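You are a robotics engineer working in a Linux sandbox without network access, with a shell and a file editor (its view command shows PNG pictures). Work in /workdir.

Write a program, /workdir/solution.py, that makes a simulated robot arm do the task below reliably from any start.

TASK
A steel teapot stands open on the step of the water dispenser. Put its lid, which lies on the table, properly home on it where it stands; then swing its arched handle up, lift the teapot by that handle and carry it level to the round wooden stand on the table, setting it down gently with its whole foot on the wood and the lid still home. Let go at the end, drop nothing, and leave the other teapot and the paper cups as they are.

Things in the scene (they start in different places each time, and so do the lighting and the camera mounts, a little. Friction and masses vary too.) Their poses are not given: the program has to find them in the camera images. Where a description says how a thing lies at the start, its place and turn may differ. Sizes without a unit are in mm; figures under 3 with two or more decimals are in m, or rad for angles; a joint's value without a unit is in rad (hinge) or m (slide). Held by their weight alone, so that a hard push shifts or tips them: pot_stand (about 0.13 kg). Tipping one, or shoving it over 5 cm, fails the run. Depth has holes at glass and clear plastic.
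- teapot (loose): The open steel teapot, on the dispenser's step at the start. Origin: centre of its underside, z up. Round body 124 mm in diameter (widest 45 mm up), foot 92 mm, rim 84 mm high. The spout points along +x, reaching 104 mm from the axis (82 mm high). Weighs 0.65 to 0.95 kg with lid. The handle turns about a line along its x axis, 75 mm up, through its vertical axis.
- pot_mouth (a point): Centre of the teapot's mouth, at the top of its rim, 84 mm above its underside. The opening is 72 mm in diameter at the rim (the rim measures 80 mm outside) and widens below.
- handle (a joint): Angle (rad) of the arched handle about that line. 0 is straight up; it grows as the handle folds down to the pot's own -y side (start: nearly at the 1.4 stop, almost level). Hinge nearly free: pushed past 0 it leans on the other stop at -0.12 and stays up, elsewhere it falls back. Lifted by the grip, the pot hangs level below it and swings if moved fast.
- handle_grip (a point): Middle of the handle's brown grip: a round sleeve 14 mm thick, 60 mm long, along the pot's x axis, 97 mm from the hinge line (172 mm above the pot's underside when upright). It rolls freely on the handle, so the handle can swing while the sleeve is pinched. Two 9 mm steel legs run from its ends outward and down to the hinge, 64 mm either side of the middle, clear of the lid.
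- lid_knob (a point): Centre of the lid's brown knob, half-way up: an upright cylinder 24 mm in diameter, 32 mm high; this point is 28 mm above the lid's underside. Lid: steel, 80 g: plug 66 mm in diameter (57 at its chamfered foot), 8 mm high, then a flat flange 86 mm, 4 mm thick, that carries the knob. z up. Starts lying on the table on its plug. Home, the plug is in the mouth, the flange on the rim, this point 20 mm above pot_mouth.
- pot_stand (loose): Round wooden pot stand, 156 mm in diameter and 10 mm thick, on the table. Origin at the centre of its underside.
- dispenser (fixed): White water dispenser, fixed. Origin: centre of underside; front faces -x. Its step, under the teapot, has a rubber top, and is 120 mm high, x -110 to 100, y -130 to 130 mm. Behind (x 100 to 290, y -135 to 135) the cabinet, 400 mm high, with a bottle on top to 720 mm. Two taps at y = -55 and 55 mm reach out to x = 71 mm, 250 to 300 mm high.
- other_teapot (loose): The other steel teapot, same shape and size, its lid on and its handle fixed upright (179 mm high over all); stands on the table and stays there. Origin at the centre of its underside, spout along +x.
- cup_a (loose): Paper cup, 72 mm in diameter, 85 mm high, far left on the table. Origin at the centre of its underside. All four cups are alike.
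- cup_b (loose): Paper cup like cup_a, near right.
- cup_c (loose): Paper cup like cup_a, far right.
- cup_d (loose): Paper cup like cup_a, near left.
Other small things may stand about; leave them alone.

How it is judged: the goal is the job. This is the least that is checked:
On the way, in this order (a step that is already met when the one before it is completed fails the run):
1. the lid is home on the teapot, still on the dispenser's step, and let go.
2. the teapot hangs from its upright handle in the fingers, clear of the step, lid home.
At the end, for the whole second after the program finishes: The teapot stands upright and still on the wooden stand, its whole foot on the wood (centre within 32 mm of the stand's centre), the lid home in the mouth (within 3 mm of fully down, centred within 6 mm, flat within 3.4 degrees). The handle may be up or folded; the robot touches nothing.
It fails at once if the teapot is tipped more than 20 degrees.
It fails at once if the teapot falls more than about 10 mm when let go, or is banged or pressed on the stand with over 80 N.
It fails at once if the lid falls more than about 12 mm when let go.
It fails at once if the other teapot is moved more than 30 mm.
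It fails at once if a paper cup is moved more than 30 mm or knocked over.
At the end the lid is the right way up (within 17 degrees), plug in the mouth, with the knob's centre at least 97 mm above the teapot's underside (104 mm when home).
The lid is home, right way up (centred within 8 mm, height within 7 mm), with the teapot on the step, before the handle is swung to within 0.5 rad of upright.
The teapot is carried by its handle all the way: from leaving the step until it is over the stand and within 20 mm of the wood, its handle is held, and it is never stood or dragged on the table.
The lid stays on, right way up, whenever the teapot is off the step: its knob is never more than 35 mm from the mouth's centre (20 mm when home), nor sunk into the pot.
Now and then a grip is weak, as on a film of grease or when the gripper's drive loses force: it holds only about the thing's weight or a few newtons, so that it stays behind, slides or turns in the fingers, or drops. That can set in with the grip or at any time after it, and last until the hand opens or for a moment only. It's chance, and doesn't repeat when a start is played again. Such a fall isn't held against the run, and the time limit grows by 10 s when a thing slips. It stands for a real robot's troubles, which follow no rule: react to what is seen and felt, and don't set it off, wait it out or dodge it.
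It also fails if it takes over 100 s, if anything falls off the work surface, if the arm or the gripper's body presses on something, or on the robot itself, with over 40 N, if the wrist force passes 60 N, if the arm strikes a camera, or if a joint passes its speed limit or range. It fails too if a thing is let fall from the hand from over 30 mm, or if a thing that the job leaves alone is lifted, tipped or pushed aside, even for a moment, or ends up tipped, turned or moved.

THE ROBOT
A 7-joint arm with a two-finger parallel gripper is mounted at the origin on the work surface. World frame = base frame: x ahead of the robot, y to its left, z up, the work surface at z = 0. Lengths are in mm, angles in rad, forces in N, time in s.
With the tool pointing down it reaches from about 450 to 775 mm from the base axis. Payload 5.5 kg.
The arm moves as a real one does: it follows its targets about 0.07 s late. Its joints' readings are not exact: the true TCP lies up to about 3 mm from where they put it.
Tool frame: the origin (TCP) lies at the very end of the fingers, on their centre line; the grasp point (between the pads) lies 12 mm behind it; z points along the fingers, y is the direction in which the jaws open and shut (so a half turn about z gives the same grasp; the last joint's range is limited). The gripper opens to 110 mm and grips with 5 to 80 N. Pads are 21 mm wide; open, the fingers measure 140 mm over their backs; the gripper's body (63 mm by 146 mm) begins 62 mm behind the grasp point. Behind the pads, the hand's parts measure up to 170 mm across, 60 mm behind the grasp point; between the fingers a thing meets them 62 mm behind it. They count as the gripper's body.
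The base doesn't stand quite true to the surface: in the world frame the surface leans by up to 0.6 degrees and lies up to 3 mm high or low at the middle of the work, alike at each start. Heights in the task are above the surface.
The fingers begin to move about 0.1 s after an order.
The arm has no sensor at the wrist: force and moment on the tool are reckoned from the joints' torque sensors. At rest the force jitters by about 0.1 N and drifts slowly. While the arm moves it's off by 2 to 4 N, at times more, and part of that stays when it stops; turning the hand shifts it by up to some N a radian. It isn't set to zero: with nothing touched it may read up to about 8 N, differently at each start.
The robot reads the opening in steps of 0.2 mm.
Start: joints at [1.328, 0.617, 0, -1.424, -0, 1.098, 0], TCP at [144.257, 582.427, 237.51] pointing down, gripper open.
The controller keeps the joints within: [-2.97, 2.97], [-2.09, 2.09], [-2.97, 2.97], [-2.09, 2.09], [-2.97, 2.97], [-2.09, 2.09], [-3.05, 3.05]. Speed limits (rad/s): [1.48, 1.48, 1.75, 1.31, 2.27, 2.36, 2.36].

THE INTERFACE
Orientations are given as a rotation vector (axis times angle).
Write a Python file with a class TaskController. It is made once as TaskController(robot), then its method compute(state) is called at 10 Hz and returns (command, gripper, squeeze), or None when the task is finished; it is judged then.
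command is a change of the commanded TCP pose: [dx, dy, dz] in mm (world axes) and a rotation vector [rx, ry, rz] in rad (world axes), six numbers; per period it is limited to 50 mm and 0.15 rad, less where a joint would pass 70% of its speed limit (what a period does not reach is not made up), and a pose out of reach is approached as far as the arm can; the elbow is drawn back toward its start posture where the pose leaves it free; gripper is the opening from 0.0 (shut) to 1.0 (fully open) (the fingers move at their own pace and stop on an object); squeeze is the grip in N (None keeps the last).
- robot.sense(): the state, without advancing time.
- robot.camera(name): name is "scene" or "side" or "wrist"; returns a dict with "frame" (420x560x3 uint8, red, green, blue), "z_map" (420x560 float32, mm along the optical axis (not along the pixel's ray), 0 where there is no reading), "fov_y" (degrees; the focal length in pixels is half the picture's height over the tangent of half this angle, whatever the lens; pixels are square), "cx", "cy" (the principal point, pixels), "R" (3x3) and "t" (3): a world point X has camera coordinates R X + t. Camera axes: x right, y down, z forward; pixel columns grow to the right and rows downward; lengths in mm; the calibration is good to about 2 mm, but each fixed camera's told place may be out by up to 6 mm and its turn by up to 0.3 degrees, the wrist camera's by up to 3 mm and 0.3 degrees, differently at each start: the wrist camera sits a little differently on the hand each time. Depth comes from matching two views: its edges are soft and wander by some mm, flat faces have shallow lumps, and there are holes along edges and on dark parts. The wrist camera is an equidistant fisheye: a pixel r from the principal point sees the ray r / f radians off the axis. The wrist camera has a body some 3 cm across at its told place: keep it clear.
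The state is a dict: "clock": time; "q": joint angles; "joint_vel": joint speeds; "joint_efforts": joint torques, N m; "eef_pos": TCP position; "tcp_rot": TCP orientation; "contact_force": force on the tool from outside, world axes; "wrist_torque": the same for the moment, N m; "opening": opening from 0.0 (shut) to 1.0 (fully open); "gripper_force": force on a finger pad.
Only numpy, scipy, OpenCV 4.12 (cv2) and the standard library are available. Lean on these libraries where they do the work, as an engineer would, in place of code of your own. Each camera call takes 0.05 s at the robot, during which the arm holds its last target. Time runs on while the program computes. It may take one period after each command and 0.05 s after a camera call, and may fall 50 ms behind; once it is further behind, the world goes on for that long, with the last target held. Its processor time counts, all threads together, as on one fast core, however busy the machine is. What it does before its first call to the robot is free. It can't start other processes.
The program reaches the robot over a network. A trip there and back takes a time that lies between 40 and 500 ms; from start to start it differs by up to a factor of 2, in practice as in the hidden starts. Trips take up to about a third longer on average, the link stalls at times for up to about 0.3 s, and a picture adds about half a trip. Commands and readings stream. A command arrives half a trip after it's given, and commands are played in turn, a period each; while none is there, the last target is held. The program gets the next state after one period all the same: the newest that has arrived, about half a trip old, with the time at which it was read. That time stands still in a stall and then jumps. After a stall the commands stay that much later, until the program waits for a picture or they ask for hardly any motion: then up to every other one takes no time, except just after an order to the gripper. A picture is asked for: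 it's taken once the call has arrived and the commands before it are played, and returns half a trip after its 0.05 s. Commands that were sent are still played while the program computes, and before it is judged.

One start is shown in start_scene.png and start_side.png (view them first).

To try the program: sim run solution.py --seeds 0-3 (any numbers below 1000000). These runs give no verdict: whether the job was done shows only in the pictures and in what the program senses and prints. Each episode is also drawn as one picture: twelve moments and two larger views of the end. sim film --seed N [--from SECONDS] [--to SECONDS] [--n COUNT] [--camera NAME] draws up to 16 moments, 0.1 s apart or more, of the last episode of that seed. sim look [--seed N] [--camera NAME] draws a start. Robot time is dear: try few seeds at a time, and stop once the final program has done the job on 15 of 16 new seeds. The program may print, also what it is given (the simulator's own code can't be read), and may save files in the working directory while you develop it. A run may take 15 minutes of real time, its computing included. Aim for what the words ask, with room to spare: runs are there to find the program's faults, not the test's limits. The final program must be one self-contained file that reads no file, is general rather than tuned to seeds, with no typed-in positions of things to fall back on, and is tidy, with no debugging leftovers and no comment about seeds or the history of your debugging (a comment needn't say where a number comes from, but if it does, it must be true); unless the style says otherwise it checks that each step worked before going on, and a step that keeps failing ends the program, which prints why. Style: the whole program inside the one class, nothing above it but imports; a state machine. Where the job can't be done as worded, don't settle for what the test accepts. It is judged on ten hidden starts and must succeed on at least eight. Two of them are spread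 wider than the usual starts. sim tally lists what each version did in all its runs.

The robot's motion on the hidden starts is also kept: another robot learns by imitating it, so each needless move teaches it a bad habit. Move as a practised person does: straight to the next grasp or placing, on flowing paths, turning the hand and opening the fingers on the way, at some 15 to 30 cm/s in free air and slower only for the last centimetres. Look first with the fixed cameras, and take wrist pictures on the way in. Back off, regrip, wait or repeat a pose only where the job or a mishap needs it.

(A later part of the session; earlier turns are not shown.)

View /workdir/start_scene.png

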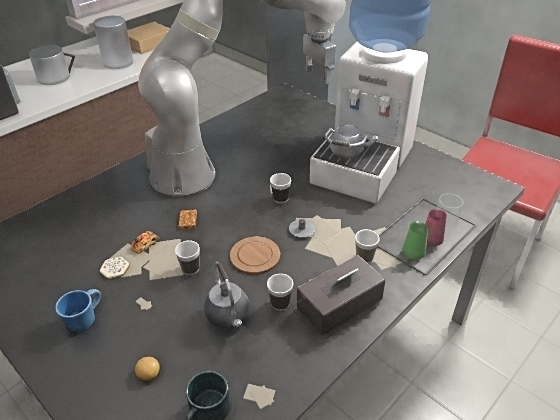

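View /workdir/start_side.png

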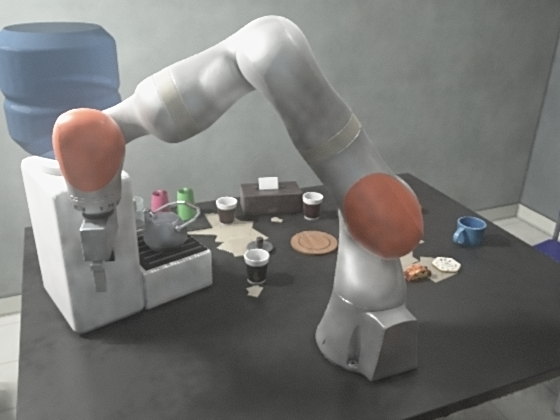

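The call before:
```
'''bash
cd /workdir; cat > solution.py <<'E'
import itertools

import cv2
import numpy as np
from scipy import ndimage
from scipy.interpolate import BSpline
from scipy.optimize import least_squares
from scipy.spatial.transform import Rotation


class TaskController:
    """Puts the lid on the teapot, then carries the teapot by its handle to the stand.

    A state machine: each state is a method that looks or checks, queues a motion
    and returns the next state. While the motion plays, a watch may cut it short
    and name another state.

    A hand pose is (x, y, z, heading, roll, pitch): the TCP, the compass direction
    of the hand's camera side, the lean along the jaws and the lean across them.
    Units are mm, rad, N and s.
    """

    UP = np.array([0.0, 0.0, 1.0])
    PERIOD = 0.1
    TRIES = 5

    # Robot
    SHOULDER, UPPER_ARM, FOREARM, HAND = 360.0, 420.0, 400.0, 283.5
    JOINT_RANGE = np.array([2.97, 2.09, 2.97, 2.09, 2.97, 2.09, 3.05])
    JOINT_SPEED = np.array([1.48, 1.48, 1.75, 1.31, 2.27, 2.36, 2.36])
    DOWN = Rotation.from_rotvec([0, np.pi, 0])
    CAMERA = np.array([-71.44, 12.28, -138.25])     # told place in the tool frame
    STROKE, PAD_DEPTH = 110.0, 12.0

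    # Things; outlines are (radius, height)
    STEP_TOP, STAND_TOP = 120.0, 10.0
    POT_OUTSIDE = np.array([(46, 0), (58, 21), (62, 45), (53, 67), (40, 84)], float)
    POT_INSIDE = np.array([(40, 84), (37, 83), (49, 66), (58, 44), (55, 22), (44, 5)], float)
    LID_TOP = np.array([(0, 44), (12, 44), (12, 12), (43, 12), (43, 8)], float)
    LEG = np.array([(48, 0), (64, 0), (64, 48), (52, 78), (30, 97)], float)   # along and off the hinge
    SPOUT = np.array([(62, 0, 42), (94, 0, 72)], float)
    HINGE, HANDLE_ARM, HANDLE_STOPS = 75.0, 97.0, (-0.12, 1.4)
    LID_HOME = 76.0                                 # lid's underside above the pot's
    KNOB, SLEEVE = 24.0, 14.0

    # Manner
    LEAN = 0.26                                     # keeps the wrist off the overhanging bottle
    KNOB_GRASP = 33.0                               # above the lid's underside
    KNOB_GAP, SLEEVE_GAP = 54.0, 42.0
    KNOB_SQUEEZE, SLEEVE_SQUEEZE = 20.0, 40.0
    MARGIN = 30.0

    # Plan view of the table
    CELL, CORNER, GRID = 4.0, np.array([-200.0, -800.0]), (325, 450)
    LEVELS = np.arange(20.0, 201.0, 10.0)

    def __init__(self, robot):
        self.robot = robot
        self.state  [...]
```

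View /workdir/m.png

```text
giving up: the dispenser, the teapot or the stand cannot be found
Traceback (most recent call last):
  File "/workdir/off.py", line 12, in <module>
    print(k,round(t,2),c.pot.round(),c.other_pot,c.stand,c.lid.round(),len(c.lid_guesses),len(P),c.clearance(P).min().round(),c.clearance(c.grasp[None]).round(),c.grasp[3].round(2),c.strain(P).max())
                       ^^^^^^^^^^^
AttributeError: 'NoneType' object has no attribute 'round'
```

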